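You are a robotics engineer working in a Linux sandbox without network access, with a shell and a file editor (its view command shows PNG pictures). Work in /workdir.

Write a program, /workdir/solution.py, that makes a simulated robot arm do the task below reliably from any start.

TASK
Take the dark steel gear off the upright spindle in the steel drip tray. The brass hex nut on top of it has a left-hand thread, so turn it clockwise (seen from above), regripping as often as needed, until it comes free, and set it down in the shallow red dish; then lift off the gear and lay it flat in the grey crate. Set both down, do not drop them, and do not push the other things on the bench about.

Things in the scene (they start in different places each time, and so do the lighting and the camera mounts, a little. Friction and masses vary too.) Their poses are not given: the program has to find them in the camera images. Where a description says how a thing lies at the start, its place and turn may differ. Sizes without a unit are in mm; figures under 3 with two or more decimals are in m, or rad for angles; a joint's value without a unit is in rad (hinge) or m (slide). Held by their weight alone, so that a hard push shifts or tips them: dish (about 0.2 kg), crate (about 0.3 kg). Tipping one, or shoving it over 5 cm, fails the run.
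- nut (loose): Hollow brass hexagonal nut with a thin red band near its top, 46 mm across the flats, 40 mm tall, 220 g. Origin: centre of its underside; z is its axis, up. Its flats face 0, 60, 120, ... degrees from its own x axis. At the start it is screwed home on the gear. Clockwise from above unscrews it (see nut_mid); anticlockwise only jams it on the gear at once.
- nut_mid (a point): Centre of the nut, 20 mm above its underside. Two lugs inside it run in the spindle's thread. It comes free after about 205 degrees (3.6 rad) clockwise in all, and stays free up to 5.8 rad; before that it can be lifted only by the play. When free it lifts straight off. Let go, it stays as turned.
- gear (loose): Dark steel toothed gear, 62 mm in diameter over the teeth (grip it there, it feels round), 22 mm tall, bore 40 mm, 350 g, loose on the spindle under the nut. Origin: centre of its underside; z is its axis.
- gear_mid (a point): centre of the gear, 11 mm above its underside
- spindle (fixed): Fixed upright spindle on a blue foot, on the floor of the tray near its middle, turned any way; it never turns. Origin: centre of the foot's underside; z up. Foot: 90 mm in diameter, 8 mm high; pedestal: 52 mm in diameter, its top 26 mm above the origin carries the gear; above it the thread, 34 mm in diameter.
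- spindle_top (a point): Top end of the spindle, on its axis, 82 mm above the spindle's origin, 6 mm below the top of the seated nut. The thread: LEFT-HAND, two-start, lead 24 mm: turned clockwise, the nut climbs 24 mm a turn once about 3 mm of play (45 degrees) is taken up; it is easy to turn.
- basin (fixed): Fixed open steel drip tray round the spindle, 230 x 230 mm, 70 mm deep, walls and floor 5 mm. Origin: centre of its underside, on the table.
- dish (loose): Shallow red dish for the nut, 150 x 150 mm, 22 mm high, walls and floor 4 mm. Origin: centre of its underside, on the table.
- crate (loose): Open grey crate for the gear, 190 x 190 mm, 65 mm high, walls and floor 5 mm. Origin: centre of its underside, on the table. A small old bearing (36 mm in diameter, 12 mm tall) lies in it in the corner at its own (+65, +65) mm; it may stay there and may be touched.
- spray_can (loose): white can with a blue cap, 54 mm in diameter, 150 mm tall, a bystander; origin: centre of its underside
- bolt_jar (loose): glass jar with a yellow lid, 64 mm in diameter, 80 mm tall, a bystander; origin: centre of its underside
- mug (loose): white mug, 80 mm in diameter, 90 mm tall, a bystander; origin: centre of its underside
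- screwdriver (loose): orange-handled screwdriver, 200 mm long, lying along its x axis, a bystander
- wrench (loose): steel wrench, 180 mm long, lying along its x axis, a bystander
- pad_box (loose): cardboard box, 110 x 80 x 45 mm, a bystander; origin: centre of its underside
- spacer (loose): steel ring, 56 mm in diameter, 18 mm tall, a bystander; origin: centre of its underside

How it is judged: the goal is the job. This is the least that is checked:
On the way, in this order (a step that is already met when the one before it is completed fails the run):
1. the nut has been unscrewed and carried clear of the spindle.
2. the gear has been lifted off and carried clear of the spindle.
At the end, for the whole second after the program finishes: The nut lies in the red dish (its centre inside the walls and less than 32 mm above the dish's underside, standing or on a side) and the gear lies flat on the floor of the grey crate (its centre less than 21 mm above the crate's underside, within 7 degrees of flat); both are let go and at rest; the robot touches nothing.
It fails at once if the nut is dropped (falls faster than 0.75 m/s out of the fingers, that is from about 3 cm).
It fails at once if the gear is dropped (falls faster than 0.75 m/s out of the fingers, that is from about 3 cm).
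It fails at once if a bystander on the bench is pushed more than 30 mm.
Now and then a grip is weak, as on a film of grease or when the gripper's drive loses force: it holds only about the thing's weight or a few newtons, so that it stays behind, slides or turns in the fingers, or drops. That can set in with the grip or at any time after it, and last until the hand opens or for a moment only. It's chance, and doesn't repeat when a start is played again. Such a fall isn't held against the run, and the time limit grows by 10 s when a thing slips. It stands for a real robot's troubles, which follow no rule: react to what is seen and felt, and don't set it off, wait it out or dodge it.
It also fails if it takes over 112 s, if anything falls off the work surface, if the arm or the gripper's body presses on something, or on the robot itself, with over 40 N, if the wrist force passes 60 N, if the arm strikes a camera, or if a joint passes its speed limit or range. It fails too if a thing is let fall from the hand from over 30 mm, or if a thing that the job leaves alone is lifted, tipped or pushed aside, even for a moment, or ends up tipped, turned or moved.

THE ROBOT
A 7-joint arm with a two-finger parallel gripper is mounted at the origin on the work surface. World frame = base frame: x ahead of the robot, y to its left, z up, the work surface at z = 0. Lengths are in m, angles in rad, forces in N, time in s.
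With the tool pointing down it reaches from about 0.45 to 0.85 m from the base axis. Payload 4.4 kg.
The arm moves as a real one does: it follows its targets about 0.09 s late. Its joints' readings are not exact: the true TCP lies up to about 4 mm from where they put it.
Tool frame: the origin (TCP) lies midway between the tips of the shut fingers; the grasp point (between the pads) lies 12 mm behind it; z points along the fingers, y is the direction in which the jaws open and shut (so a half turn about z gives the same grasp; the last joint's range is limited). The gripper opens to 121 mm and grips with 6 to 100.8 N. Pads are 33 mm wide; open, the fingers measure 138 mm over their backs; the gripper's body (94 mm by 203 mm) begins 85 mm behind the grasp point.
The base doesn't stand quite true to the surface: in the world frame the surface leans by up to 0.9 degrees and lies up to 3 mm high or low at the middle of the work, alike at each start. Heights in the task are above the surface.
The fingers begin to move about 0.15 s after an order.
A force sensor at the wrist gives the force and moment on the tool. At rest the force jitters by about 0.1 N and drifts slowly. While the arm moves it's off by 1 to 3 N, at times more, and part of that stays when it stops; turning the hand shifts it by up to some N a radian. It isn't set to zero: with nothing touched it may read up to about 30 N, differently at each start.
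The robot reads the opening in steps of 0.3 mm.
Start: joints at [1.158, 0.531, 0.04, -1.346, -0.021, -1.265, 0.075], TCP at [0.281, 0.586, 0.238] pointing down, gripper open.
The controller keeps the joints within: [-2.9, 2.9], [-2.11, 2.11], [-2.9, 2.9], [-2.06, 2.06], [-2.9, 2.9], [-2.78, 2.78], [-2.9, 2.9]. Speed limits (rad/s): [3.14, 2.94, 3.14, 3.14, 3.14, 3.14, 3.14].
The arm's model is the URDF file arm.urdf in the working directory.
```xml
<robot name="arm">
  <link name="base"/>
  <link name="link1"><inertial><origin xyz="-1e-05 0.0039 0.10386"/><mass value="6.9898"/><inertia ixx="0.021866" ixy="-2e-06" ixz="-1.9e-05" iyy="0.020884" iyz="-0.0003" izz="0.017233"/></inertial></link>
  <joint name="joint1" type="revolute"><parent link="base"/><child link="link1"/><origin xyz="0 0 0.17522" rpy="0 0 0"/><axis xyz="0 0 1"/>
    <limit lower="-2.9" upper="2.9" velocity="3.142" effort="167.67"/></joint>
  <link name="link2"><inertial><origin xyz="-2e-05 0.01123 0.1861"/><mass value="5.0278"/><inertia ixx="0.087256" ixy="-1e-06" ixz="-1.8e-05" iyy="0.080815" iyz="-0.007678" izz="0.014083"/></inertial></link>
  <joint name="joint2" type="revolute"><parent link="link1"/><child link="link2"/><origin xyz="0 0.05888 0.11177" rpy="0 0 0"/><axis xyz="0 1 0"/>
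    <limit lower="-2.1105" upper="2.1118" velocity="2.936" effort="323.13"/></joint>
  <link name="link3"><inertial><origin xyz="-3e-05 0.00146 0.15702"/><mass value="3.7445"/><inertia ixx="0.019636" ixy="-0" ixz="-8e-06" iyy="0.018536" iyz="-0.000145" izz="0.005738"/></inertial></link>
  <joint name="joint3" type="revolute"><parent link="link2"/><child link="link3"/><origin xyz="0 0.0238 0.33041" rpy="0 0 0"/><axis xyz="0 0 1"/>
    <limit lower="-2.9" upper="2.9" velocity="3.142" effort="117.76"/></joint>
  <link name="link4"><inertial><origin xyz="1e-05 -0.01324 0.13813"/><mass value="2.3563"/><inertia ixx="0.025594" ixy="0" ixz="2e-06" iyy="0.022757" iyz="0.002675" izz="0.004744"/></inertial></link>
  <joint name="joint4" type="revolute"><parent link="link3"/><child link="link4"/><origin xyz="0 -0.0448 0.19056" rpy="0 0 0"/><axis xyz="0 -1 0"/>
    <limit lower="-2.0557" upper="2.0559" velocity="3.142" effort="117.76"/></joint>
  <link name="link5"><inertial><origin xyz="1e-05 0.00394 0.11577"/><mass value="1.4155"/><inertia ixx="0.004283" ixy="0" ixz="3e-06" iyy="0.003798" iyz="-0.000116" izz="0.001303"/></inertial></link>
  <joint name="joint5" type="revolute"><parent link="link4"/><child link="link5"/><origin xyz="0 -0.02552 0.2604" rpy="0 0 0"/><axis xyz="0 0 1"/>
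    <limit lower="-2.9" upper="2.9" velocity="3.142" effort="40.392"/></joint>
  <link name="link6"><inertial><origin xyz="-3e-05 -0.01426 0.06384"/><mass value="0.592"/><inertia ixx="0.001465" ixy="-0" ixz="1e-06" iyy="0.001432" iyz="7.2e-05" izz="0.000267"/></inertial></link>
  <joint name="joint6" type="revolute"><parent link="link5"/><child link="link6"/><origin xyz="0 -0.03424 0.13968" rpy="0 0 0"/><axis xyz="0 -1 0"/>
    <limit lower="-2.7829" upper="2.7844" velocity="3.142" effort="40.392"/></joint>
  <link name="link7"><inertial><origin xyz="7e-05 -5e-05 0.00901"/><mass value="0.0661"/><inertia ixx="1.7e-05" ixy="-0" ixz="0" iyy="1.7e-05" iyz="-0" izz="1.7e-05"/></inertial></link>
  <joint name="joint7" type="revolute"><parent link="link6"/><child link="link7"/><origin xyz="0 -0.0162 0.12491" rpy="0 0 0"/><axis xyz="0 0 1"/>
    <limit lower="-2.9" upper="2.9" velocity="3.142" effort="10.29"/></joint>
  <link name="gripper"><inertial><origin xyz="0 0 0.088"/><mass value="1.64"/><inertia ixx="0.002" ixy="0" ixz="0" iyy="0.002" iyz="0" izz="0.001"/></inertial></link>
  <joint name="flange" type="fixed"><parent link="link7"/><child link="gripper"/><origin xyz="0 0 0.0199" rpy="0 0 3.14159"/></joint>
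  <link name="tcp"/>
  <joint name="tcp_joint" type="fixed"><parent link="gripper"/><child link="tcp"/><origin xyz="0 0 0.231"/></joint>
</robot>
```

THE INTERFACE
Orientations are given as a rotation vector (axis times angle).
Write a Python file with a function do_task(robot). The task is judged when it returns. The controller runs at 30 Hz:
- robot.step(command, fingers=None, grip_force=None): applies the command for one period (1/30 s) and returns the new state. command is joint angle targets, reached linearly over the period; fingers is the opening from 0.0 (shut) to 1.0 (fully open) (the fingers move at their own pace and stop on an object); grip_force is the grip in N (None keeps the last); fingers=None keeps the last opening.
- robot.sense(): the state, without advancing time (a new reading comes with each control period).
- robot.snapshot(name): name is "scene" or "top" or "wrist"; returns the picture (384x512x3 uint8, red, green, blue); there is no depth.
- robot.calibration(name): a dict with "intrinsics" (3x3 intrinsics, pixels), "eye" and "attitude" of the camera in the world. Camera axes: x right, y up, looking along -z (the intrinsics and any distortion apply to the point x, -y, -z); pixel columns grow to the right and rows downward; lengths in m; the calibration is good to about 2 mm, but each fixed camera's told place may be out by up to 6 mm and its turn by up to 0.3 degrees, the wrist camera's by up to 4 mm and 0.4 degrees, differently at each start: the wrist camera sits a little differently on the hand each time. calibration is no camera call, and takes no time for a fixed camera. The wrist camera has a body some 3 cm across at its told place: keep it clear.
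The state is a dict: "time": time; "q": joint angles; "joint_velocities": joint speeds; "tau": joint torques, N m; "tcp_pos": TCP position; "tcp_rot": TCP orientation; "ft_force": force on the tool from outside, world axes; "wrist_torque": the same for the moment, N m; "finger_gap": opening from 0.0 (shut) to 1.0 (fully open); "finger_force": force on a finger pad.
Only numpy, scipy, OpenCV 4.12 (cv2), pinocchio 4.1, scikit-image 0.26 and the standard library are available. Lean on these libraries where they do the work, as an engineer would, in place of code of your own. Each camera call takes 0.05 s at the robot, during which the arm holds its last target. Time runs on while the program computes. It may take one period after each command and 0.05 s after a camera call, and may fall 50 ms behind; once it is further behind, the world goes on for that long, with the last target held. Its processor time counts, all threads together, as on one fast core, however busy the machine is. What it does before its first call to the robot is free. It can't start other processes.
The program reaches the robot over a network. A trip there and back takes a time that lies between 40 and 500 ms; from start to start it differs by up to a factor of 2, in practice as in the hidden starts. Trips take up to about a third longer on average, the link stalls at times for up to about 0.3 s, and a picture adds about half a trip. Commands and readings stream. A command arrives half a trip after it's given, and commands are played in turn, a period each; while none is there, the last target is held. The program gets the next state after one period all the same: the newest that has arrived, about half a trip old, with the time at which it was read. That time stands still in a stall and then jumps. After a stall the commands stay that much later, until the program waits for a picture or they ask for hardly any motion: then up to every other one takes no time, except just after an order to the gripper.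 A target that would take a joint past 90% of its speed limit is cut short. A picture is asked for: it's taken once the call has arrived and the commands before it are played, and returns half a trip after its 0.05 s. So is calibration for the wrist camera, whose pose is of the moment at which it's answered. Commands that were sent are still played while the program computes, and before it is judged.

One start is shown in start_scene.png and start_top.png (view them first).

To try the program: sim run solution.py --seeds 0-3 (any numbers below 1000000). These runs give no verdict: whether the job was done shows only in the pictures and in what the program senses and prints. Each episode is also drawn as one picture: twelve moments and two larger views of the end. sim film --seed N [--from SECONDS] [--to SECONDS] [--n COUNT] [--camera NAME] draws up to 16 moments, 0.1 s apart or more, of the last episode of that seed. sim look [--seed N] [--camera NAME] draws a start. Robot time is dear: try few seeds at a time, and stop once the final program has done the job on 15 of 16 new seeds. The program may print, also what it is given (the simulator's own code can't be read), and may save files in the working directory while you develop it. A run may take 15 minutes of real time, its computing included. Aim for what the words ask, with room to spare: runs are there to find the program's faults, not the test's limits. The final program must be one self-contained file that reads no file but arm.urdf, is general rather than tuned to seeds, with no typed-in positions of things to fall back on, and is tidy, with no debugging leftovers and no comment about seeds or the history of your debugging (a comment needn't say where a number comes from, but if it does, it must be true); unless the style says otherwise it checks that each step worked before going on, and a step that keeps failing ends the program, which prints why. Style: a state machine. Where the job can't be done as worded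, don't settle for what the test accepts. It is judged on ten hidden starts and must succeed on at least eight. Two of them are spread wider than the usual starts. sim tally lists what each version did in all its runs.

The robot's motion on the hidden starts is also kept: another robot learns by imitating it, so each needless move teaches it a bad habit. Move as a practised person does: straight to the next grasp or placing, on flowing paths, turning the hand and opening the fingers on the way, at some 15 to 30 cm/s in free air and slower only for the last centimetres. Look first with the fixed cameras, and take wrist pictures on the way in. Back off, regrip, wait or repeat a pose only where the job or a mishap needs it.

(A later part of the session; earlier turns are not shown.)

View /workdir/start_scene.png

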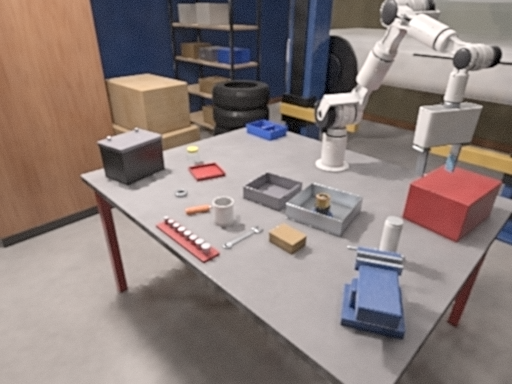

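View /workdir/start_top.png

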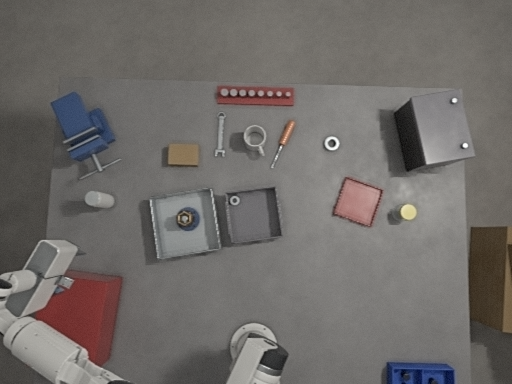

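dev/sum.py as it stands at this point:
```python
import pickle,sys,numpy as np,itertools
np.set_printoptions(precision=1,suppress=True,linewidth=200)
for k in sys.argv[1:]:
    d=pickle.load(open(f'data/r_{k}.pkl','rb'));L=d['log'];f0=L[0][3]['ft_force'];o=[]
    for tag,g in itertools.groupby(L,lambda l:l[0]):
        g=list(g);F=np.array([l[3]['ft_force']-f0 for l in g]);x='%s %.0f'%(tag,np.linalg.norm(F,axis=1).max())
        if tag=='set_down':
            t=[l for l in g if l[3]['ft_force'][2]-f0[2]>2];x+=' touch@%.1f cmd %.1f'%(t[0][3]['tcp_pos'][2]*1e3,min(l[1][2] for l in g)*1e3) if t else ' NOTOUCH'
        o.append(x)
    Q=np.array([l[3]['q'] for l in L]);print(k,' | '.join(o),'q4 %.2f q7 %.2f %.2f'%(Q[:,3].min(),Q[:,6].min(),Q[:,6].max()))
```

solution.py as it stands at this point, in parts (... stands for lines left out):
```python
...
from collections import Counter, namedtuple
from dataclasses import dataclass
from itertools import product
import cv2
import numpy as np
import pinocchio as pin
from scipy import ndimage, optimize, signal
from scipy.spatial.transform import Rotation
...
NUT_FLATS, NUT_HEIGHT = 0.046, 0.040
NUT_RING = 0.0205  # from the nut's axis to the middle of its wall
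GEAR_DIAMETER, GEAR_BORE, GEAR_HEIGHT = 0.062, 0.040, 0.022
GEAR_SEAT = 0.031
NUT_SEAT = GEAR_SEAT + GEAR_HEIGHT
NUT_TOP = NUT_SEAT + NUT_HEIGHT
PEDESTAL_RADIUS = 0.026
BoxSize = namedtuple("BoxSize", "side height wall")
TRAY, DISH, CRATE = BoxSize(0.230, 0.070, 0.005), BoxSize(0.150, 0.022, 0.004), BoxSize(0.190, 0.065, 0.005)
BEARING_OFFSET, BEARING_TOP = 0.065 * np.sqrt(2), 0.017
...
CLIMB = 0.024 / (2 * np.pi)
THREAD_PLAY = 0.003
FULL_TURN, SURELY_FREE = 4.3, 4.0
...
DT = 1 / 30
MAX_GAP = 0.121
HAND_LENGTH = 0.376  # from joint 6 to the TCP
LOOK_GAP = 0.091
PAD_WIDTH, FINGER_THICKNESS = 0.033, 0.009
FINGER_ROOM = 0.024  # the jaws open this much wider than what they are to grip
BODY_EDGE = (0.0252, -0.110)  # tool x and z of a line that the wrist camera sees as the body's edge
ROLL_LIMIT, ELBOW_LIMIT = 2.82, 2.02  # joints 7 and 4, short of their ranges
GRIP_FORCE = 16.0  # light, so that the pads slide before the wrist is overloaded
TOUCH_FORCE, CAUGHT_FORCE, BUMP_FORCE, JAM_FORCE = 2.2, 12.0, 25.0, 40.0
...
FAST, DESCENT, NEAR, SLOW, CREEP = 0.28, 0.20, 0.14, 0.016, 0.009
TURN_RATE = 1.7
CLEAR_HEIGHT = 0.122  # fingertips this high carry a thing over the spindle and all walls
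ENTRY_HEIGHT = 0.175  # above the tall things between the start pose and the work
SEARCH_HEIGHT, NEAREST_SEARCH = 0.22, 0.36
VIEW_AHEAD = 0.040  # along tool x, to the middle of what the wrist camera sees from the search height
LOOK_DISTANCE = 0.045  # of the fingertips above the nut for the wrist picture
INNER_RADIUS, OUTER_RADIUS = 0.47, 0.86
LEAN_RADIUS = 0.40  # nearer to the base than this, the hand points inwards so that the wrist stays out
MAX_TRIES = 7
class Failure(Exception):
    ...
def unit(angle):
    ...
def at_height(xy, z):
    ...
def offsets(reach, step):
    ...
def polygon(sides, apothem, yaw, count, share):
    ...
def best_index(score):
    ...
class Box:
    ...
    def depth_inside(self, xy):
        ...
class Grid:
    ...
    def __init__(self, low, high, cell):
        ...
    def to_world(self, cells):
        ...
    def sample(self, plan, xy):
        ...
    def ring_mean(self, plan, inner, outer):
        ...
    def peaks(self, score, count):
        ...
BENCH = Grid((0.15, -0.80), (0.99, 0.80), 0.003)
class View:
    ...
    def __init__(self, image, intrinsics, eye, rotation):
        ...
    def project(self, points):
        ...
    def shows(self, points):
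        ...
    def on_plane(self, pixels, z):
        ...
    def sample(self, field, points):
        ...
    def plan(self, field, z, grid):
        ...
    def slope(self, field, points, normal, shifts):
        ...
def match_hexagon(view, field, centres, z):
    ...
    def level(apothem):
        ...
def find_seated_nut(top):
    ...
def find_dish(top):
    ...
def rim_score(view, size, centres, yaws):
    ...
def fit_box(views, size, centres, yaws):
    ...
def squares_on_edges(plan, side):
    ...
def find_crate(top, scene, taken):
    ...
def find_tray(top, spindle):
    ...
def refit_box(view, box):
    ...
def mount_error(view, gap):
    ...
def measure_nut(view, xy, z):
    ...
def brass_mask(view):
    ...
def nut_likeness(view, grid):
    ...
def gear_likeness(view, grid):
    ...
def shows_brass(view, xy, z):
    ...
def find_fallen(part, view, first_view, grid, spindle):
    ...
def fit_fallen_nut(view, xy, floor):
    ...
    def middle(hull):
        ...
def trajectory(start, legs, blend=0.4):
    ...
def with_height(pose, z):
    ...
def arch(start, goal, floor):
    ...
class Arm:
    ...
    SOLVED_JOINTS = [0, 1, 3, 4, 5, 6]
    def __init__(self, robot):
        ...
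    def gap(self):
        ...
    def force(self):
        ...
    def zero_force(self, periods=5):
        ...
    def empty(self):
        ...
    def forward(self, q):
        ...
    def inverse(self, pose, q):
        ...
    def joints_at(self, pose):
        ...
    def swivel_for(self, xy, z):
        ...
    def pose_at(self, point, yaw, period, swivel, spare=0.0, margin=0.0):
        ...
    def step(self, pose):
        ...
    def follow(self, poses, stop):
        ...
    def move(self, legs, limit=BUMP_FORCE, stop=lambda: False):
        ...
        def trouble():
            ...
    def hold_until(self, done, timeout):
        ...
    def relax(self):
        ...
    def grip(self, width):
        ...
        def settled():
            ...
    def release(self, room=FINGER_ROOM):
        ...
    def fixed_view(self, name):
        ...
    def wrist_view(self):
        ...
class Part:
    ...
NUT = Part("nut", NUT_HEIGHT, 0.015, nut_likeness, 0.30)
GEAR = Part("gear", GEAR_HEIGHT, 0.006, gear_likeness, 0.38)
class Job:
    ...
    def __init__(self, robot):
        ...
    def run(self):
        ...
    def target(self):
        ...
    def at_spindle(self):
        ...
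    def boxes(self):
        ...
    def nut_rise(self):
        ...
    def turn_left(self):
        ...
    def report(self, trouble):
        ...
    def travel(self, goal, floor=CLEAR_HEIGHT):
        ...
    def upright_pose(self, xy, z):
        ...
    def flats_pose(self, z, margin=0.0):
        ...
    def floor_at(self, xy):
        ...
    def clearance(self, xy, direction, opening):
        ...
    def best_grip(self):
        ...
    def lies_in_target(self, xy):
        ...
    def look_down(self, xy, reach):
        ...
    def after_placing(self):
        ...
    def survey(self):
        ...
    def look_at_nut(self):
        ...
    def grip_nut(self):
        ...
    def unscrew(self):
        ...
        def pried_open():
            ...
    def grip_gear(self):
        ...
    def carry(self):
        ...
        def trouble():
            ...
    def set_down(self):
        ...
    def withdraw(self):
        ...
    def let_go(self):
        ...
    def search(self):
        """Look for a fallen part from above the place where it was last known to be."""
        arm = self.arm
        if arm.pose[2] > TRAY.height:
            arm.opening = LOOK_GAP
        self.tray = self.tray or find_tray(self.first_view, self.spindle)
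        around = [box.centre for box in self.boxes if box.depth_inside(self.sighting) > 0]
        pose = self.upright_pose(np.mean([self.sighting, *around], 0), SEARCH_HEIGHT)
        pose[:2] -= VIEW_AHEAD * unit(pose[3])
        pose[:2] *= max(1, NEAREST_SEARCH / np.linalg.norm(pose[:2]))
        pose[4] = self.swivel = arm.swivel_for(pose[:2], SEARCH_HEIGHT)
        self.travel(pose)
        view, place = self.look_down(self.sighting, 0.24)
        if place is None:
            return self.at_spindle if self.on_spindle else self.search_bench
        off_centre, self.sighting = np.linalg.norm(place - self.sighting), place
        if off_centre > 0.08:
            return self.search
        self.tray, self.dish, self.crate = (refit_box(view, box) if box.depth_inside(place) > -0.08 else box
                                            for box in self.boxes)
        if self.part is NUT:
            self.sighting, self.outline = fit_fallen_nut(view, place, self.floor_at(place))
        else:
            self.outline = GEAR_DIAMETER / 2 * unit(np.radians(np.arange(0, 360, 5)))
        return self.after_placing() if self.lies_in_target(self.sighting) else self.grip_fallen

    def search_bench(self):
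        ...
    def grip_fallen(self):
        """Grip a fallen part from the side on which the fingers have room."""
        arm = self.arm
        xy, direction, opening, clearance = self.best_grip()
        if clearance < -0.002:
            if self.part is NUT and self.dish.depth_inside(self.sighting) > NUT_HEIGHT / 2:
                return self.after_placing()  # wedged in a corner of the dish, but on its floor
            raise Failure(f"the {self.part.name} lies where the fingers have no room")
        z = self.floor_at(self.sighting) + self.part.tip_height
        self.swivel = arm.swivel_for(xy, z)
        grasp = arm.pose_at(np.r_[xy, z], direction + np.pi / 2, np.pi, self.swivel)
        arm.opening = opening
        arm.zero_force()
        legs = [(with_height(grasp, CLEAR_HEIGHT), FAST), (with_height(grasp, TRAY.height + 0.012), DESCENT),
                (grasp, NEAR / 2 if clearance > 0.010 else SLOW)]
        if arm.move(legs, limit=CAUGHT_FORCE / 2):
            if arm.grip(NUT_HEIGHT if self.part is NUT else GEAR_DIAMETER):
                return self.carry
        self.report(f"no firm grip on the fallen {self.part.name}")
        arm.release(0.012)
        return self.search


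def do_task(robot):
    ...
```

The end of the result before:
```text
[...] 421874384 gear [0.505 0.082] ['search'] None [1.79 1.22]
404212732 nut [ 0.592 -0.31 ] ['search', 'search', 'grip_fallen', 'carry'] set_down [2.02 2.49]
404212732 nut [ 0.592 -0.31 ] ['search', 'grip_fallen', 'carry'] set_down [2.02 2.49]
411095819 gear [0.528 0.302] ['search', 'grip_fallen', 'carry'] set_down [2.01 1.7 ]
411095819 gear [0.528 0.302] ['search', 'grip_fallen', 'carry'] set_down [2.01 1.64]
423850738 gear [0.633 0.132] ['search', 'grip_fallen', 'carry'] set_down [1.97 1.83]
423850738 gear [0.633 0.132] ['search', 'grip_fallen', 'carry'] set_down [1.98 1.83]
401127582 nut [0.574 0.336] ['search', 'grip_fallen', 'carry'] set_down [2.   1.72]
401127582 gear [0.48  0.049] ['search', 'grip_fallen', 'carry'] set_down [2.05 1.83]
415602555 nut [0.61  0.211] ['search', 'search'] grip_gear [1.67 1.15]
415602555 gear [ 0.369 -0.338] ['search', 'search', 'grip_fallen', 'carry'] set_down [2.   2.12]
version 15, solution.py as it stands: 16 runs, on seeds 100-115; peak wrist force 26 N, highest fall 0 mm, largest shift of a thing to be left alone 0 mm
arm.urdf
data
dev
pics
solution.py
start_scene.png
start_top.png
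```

```bash
cd /workdir; python3 - <<'E'
exec(open('dev/ed.py').read())
rep("pose[4] = self.swivel = arm.swivel_for(pose[:2], SEARCH_HEIGHT)","pose[4] = self.swivel = min(self.swivel, arm.swivel_for(pose[:2], SEARCH_HEIGHT))")
rep("self.swivel = arm.swivel_for(xy, z)\n        grasp","self.swivel = min(self.swivel, arm.swivel_for(xy, z))\n        grasp")
save()
s=open('dev/inj3.py').read()
s=s[s.index('_ld='):].replace('>.02:','>.11:')
open('dev/inj4.py','w').write('\n_st={}\n'+s)
E
cat solution.py dev/inj4.py dev/wrap.py > e1.py && sim run e1.py --seeds 7-8 | tee dev/out.txt; K=$(grep -oE "^ +[0-9]{9}" dev/out.txt); python3 dev/sum.py $K; python3 dev/t7.py $K >/dev/null; sim tally | tail -2
```

View /workdir/pics/a.png

```text
seed 7: ran (55.71 s, 0.2 s of it while the program computed)
  peaks (forces smoothed over 0.04 s; joint_speed as a share of its limit): {'wrist_N': 24.28, 'joint_speed': 0.54}
  printed:
    11.8 s: the nut slipped or stuck
    36.3 s: the gear slipped or stuck
    done: the nut is in the dish and the gear in the crate
    survey@0.0 look_at_nut@0.0 grip_nut@5.2 unscrew@7.2 carry@10.1 let_go@11.8 search@11.8 search_bench@12.8 search@16.6 grip_fallen@20.5 carry@23.5 set_down@26.8 grip_gear@29.4 carry@34.3 let_go@36.3 search@36.3 search_bench@37.4 search@41.1 grip_fallen@45.2 carry@48.5 set_down@51.0 withdraw@53.0
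    401127582 spindle [ 0.492 -0.385] mount [-0.9 -0.2  0. ] swivel -0.16
seed 8: ran (49.02 s, 0.23 s of it while the program computed)
  peaks (forces smoothed over 0.04 s; joint_speed as a share of its limit): {'wrist_N': 21.99, 'joint_speed': 0.55}
  printed:
    10.5 s: the nut slipped or stuck
    32.7 s: the gear slipped or stuck
    done: the nut is in the dish and the gear in the crate
    survey@0.0 look_at_nut@0.0 grip_nut@3.7 unscrew@5.8 carry@8.7 let_go@10.5 search@10.5 search_bench@11.7 search@15.2 grip_fallen@18.8 carry@22.2 set_down@24.2 grip_gear@26.8 carry@30.6 let_go@32.7 search@32.7 search_bench@33.9 search@36.2 grip_fallen@38.6 carry@41.8 set_down@43.8 withdraw@46.0
    436195376 spindle [0.421 0.077] mount [-1.4 -0.9  0. ] swivel -0.56
seed 7 drawn, picture: /workdir/pics/film_76_7.png
seed 8 drawn, picture: /workdir/pics/film_76_8.png
2 run
401127582 look_at_nut 5 | grip_nut 2 | unscrew 5 | carry 6 | search 4 | search_bench 4 | search 5 | grip_fallen 5 | carry 5 | set_down 20 touch@18.2 cmd 14.8 | grip_gear 8 | carry 6 | search 3 | search_bench 4 | search 6 | grip_fallen 4 | carry 5 | set_down 24 touch@10.4 cmd 7.3 | withdraw 3 q4 -2.00 q7 -2.44 2.12
436195376 look_at_nut 5 | grip_nut 2 | unscrew 5 | carry 5 | search 7 | search_bench 5 | search 6 | grip_fallen 3 | carry 5 | set_down 19 touch@19.0 cmd 15.3 | grip_gear 3 | carry 8 | search 5 | search_bench 4 | search 4 | grip_fallen 5 | carry 6 | set_down 22 touch@10.9 cmd 6.5 | withdraw 3 q4 -2.02 q7 -2.43 1.97
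version 16, e1.py: 2 runs, on seeds 7-8; peak wrist force 24 N, highest fall 105 mm, largest shift of a thing to be left alone 0 mm
The program as it stands hasn't run.
```

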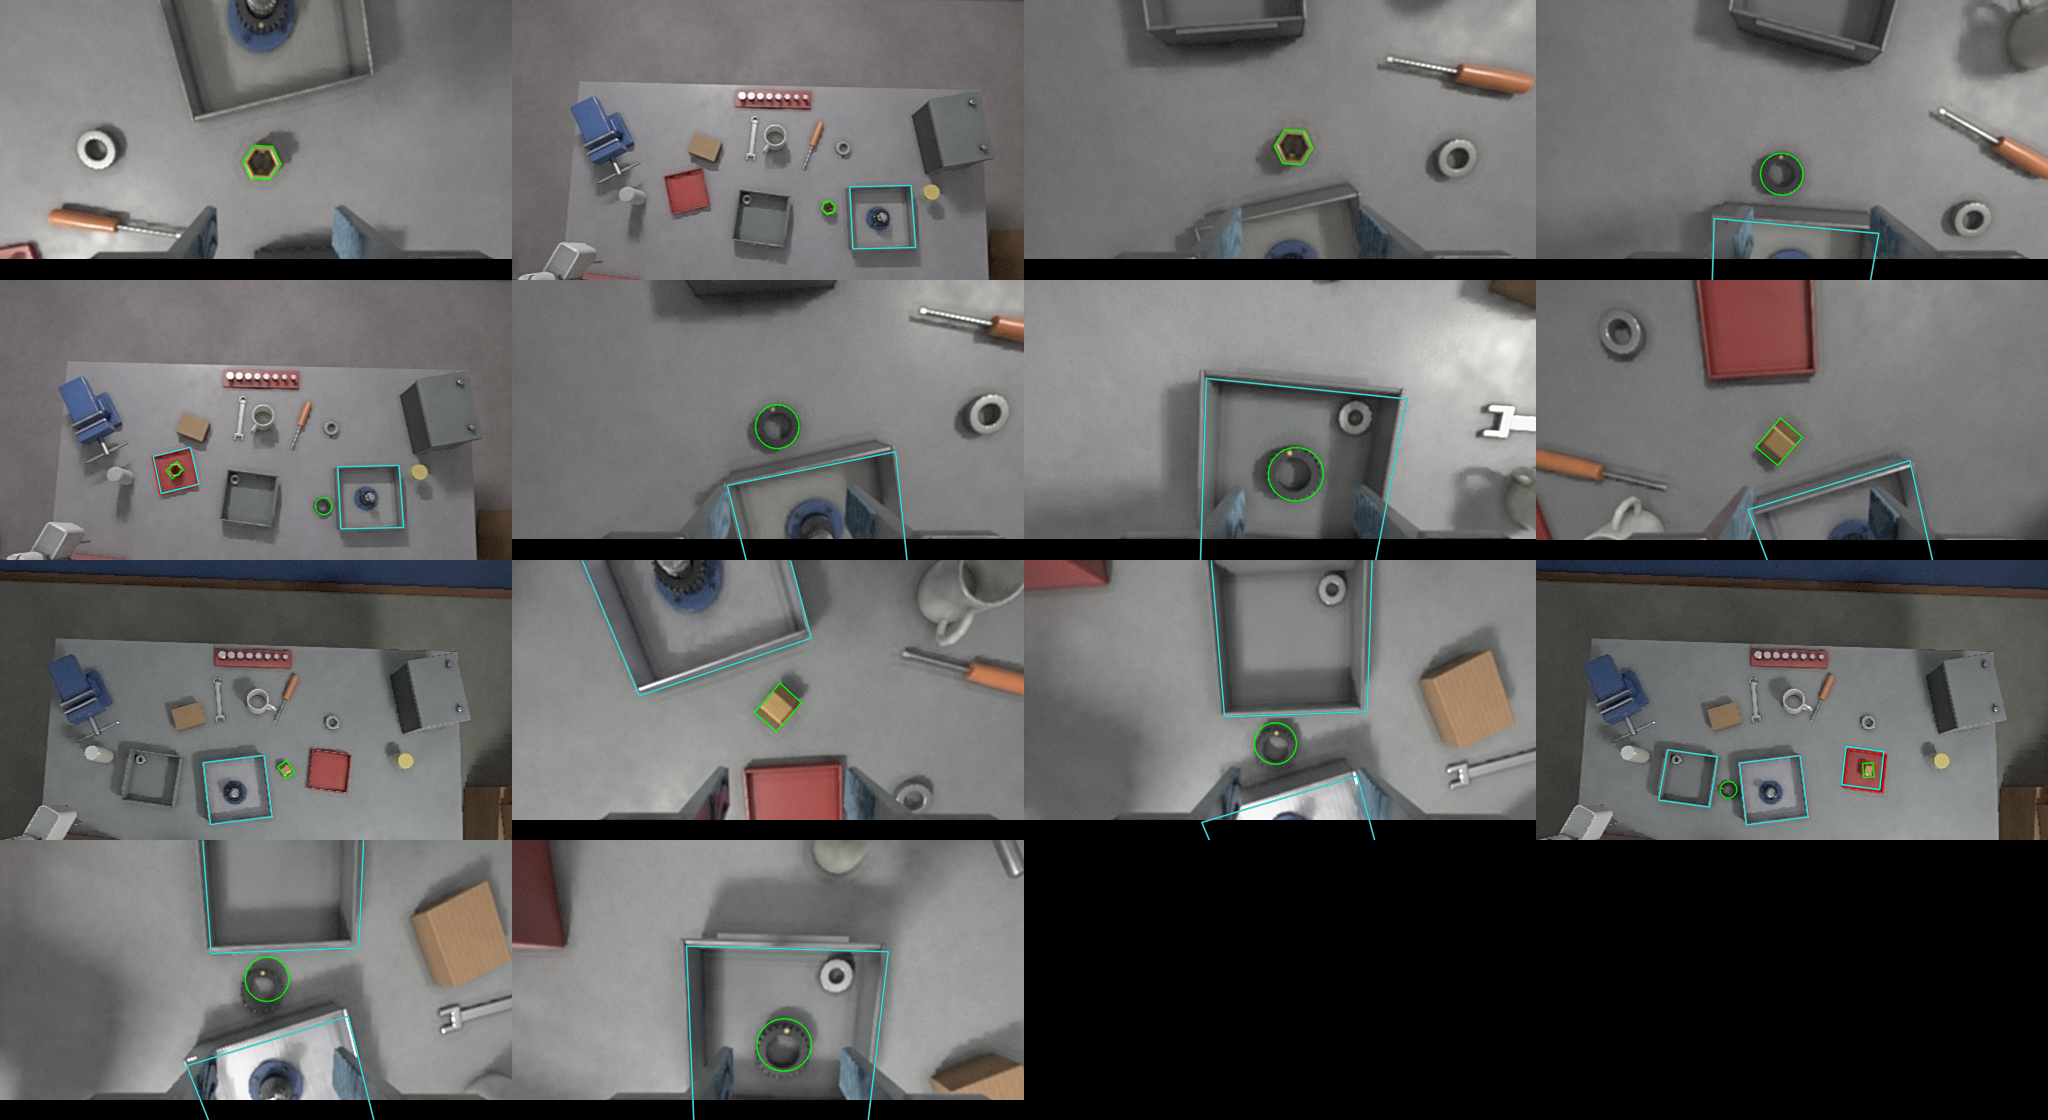

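```bash
cd /workdir; rm -f e1.py; sim run solution.py --seeds 200-207 | grep -v -E "printed|drawn"; sim run solution.py --seeds 208-215 | grep -v -E "printed|drawn"; sim tally | tail -1; python3 - <<'E'
import cv2,glob,numpy as np
for name,rng in(('a',range(200,208)),('b',range(208,216))):
    o=[cv2.resize(cv2.imread(glob.glob(f'pics/film_*_{s}.png')[0])[-450:],None,fx=.8,fy=.8,interpolation=cv2.INTER_AREA) for s in rng]
    cv2.imwrite(f'pics/{name}.png',np.vstack([np.hstack(o[i:i+2]) for i in range(0,8,2)]))
E
```

View /workdir/pics/a.png

View /workdir/pics/b.png

```text
seed 200: ran (26.48 s, 0.16 s of it while the program computed)
  peaks (forces smoothed over 0.04 s; joint_speed as a share of its limit): {'wrist_N': 24.38, 'joint_speed': 0.54}
    done: the nut is in the dish and the gear in the crate
seed 201: ran (26.87 s, 0.17 s of it while the program computed)
  peaks (forces smoothed over 0.04 s; joint_speed as a share of its limit): {'wrist_N': 22.32, 'joint_speed': 0.54}
    done: the nut is in the dish and the gear in the crate
seed 202: ran (26.77 s, 0.19 s of it while the program computed)
  peaks (forces smoothed over 0.04 s; joint_speed as a share of its limit): {'wrist_N': 24.85, 'joint_speed': 0.55}
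    done: the nut is in the dish and the gear in the crate
seed 203: ran (25.28 s, 0.16 s of it while the program computed)
  peaks (forces smoothed over 0.04 s; joint_speed as a share of its limit): {'wrist_N': 24.2, 'joint_speed': 0.54}
    done: the nut is in the dish and the gear in the crate
seed 204: ran (24.82 s, 0.14 s of it while the program computed)
  peaks (forces smoothed over 0.04 s; joint_speed as a share of its limit): {'wrist_N': 25.57, 'joint_speed': 0.54}
    done: the nut is in the dish and the gear in the crate
seed 205: ran (27.17 s, 0.14 s of it while the program computed)
  peaks (forces smoothed over 0.04 s; joint_speed as a share of its limit): {'wrist_N': 25.63, 'joint_speed': 0.54}
    done: the nut is in the dish and the gear in the crate
seed 206: ran (26.3 s, 0.17 s of it while the program computed)
  peaks (forces smoothed over 0.04 s; joint_speed as a share of its limit): {'wrist_N': 24.25, 'joint_speed': 0.54}
    done: the nut is in the dish and the gear in the crate
seed 207: ran (28.62 s, 0.14 s of it while the program computed)
  peaks (forces smoothed over 0.04 s; joint_speed as a share of its limit): {'wrist_N': 22.46, 'joint_speed': 0.57}
    done: the nut is in the dish and the gear in the crate
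8 run
seed 208: ran (26.22 s, 0.19 s of it while the program computed)
  peaks (forces smoothed over 0.04 s; joint_speed as a share of its limit): {'wrist_N': 25.11, 'joint_speed': 0.54}
    done: the nut is in the dish and the gear in the crate
seed 209: ran (27.57 s, 0.16 s of it while the program computed)
  peaks (forces smoothed over 0.04 s; joint_speed as a share of its limit): {'wrist_N': 22.99, 'joint_speed': 0.55}
    done: the nut is in the dish and the gear in the crate
seed 210: ran (24.19 s, 0.17 s of it while the program computed)
  peaks (forces smoothed over 0.04 s; joint_speed as a share of its limit): {'wrist_N': 22.63, 'joint_speed': 0.54}
    done: the nut is in the dish and the gear in the crate
seed 211: ran (26.25 s, 0.15 s of it while the program computed)
  peaks (forces smoothed over 0.04 s; joint_speed as a share of its limit): {'wrist_N': 23.97, 'joint_speed': 0.54}
    done: the nut is in the dish and the gear in the crate
seed 212: ran (26.47 s, 0.13 s of it while the program computed)
  peaks (forces smoothed over 0.04 s; joint_speed as a share of its limit): {'wrist_N': 23.45, 'joint_speed': 0.54}
    done: the nut is in the dish and the gear in the crate
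seed 213: ran (28.59 s, 0.18 s of it while the program computed)
  peaks (forces smoothed over 0.04 s; joint_speed as a share of its limit): {'wrist_N': 24.83, 'joint_speed': 0.54}
    done: the nut is in the dish and the gear in the crate
seed 214: ran (27.55 s, 0.15 s of it while the program computed)
  peaks (forces smoothed over 0.04 s; joint_speed as a share of its limit): {'wrist_N': 23.25, 'joint_speed': 0.55}
    done: the nut is in the dish and the gear in the crate
seed 215: ran (25.49 s, 0.14 s of it while the program computed)
  peaks (forces smoothed over 0.04 s; joint_speed as a share of its limit): {'wrist_N': 23.44, 'joint_speed': 0.54}
    done: the nut is in the dish and the gear in the crate
8 run
version 17, solution.py as it stands: 16 runs, on seeds 200-215; peak wrist force 26 N, highest fall 0 mm, largest shift of a thing to be left alone 0 mm
```

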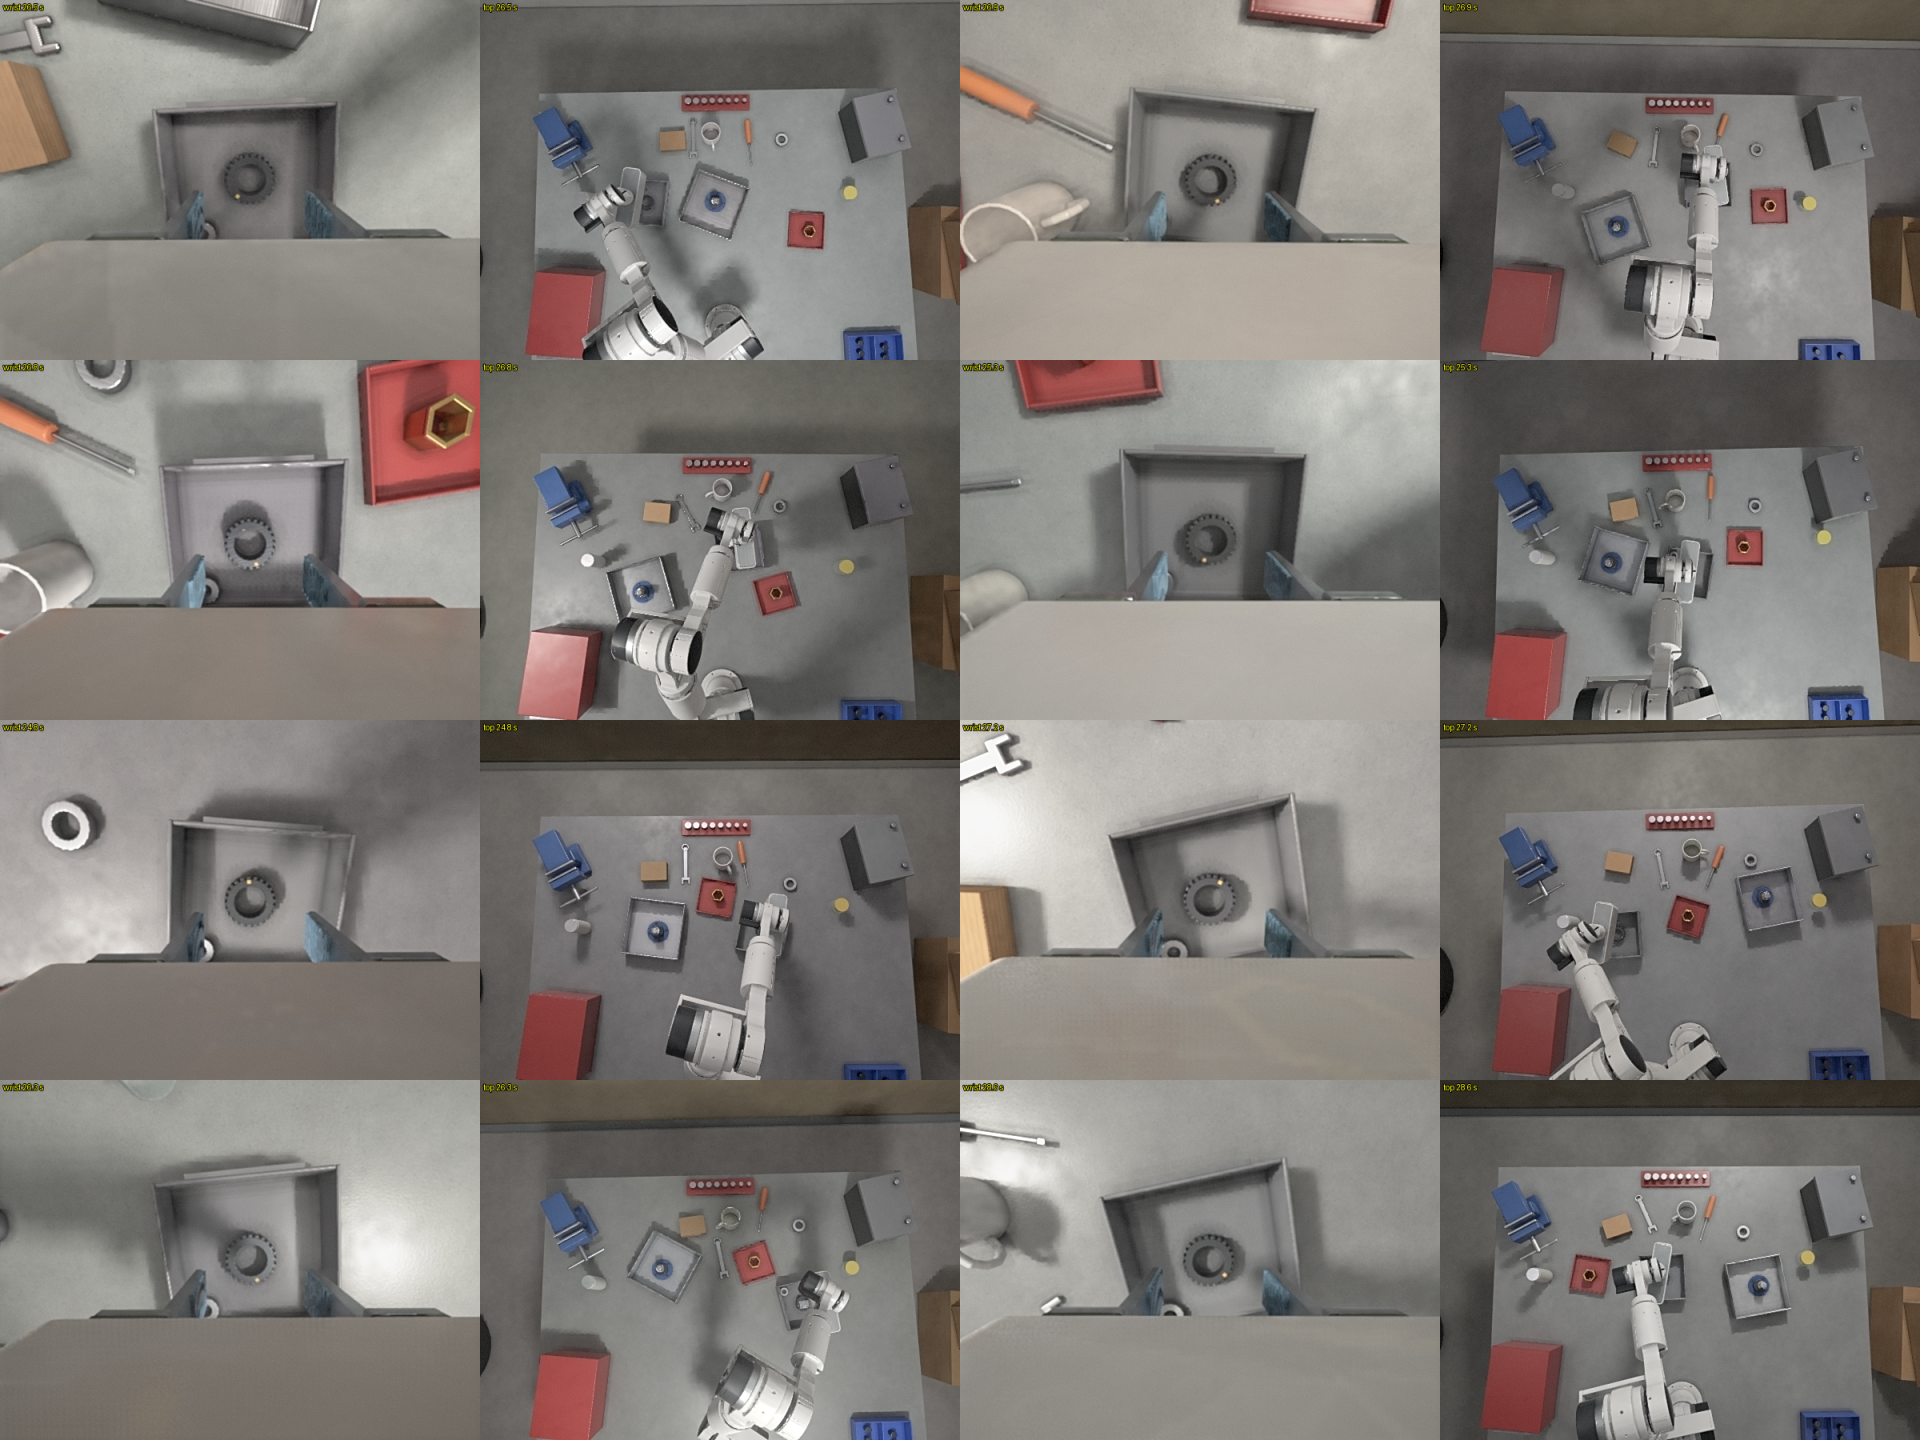

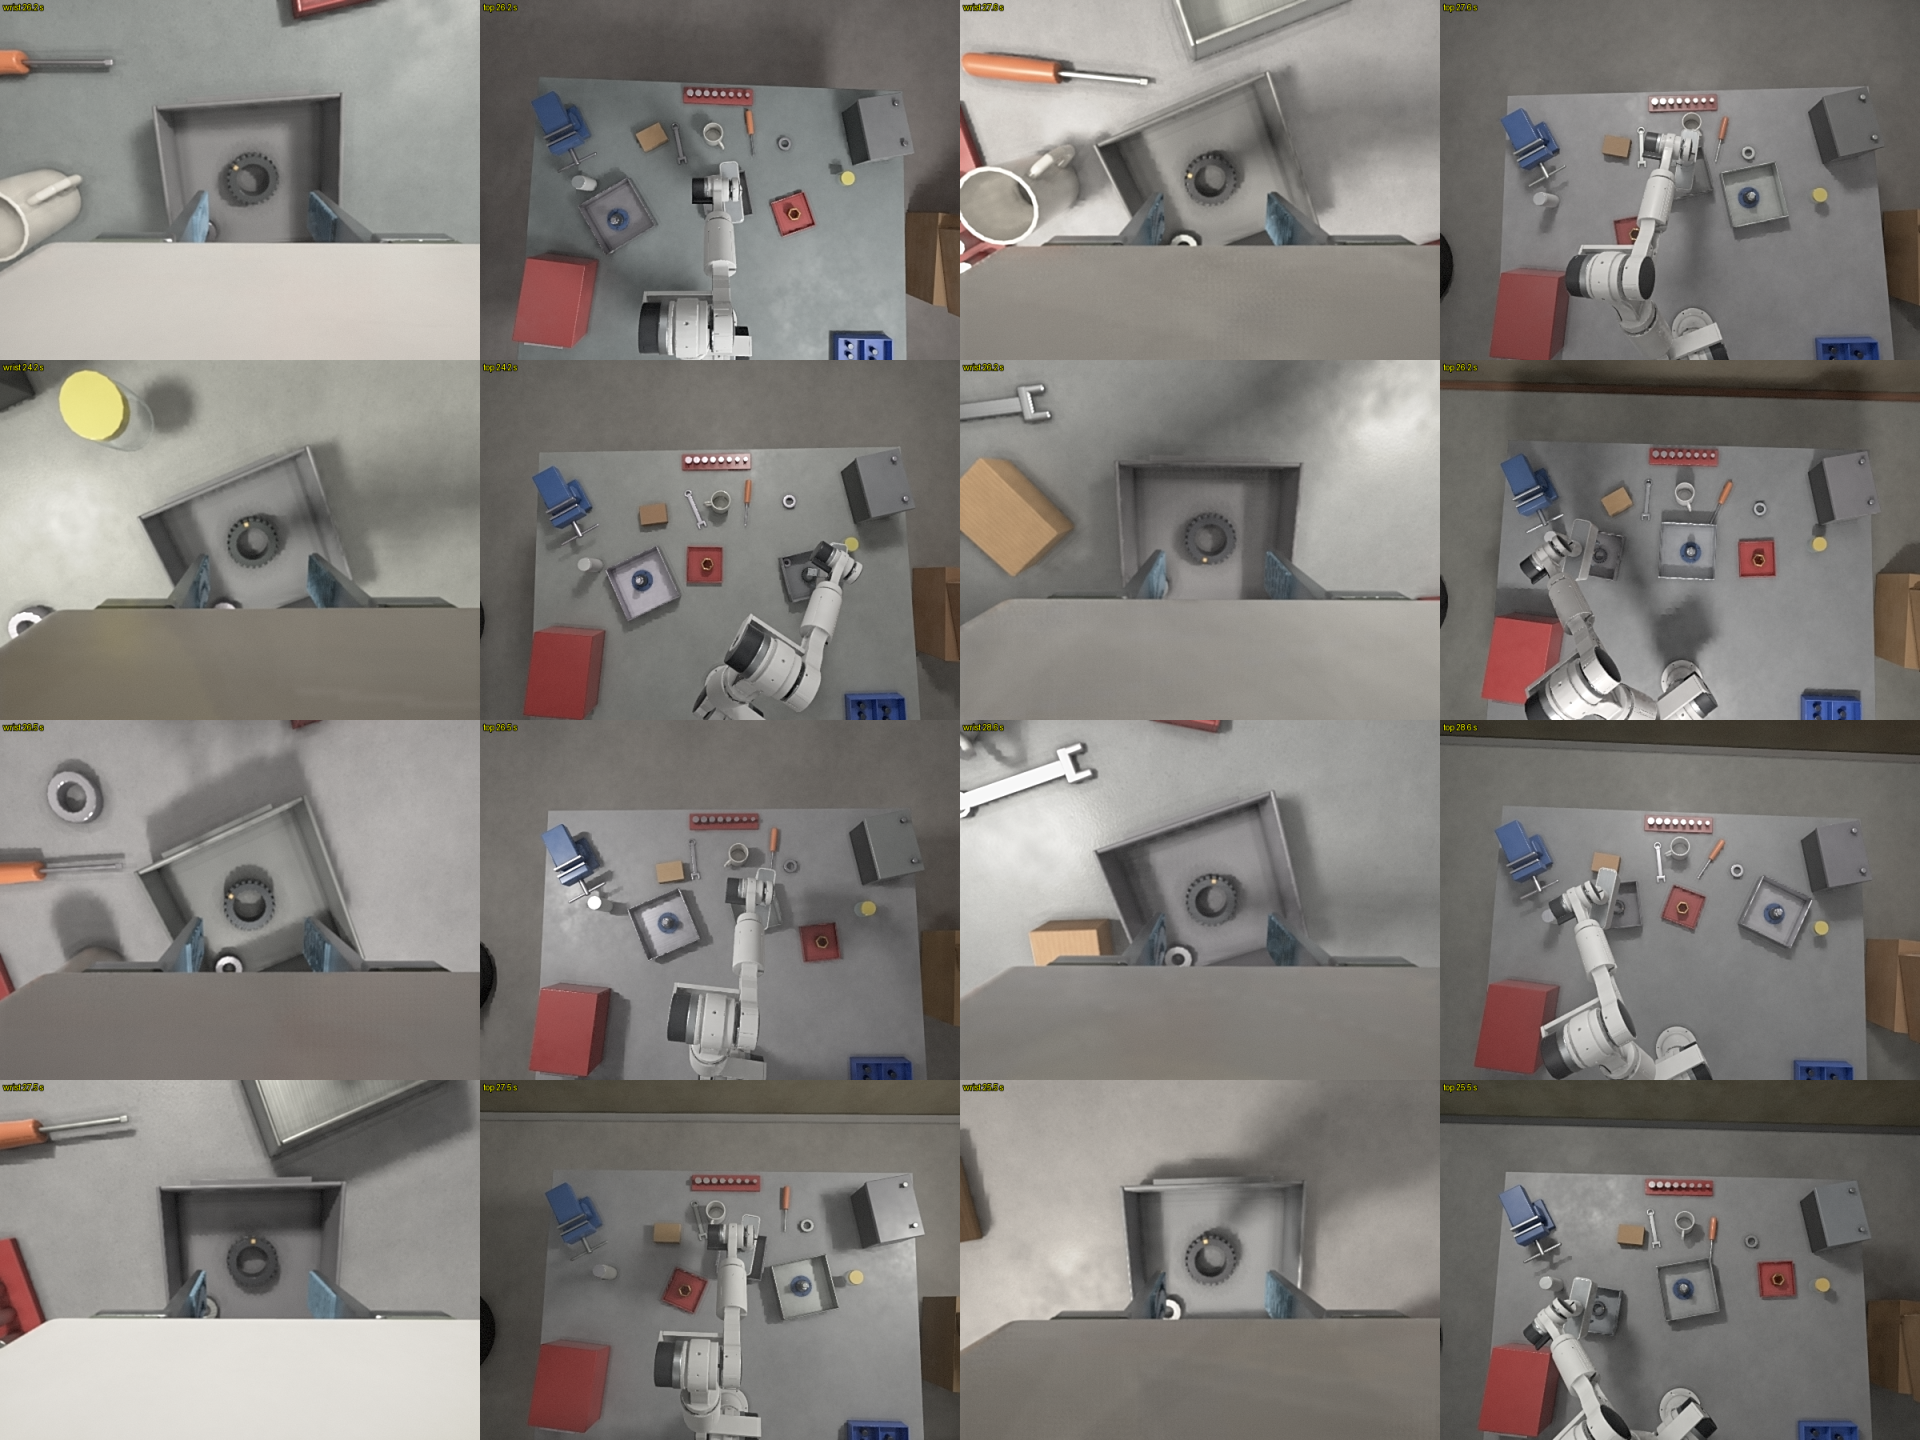

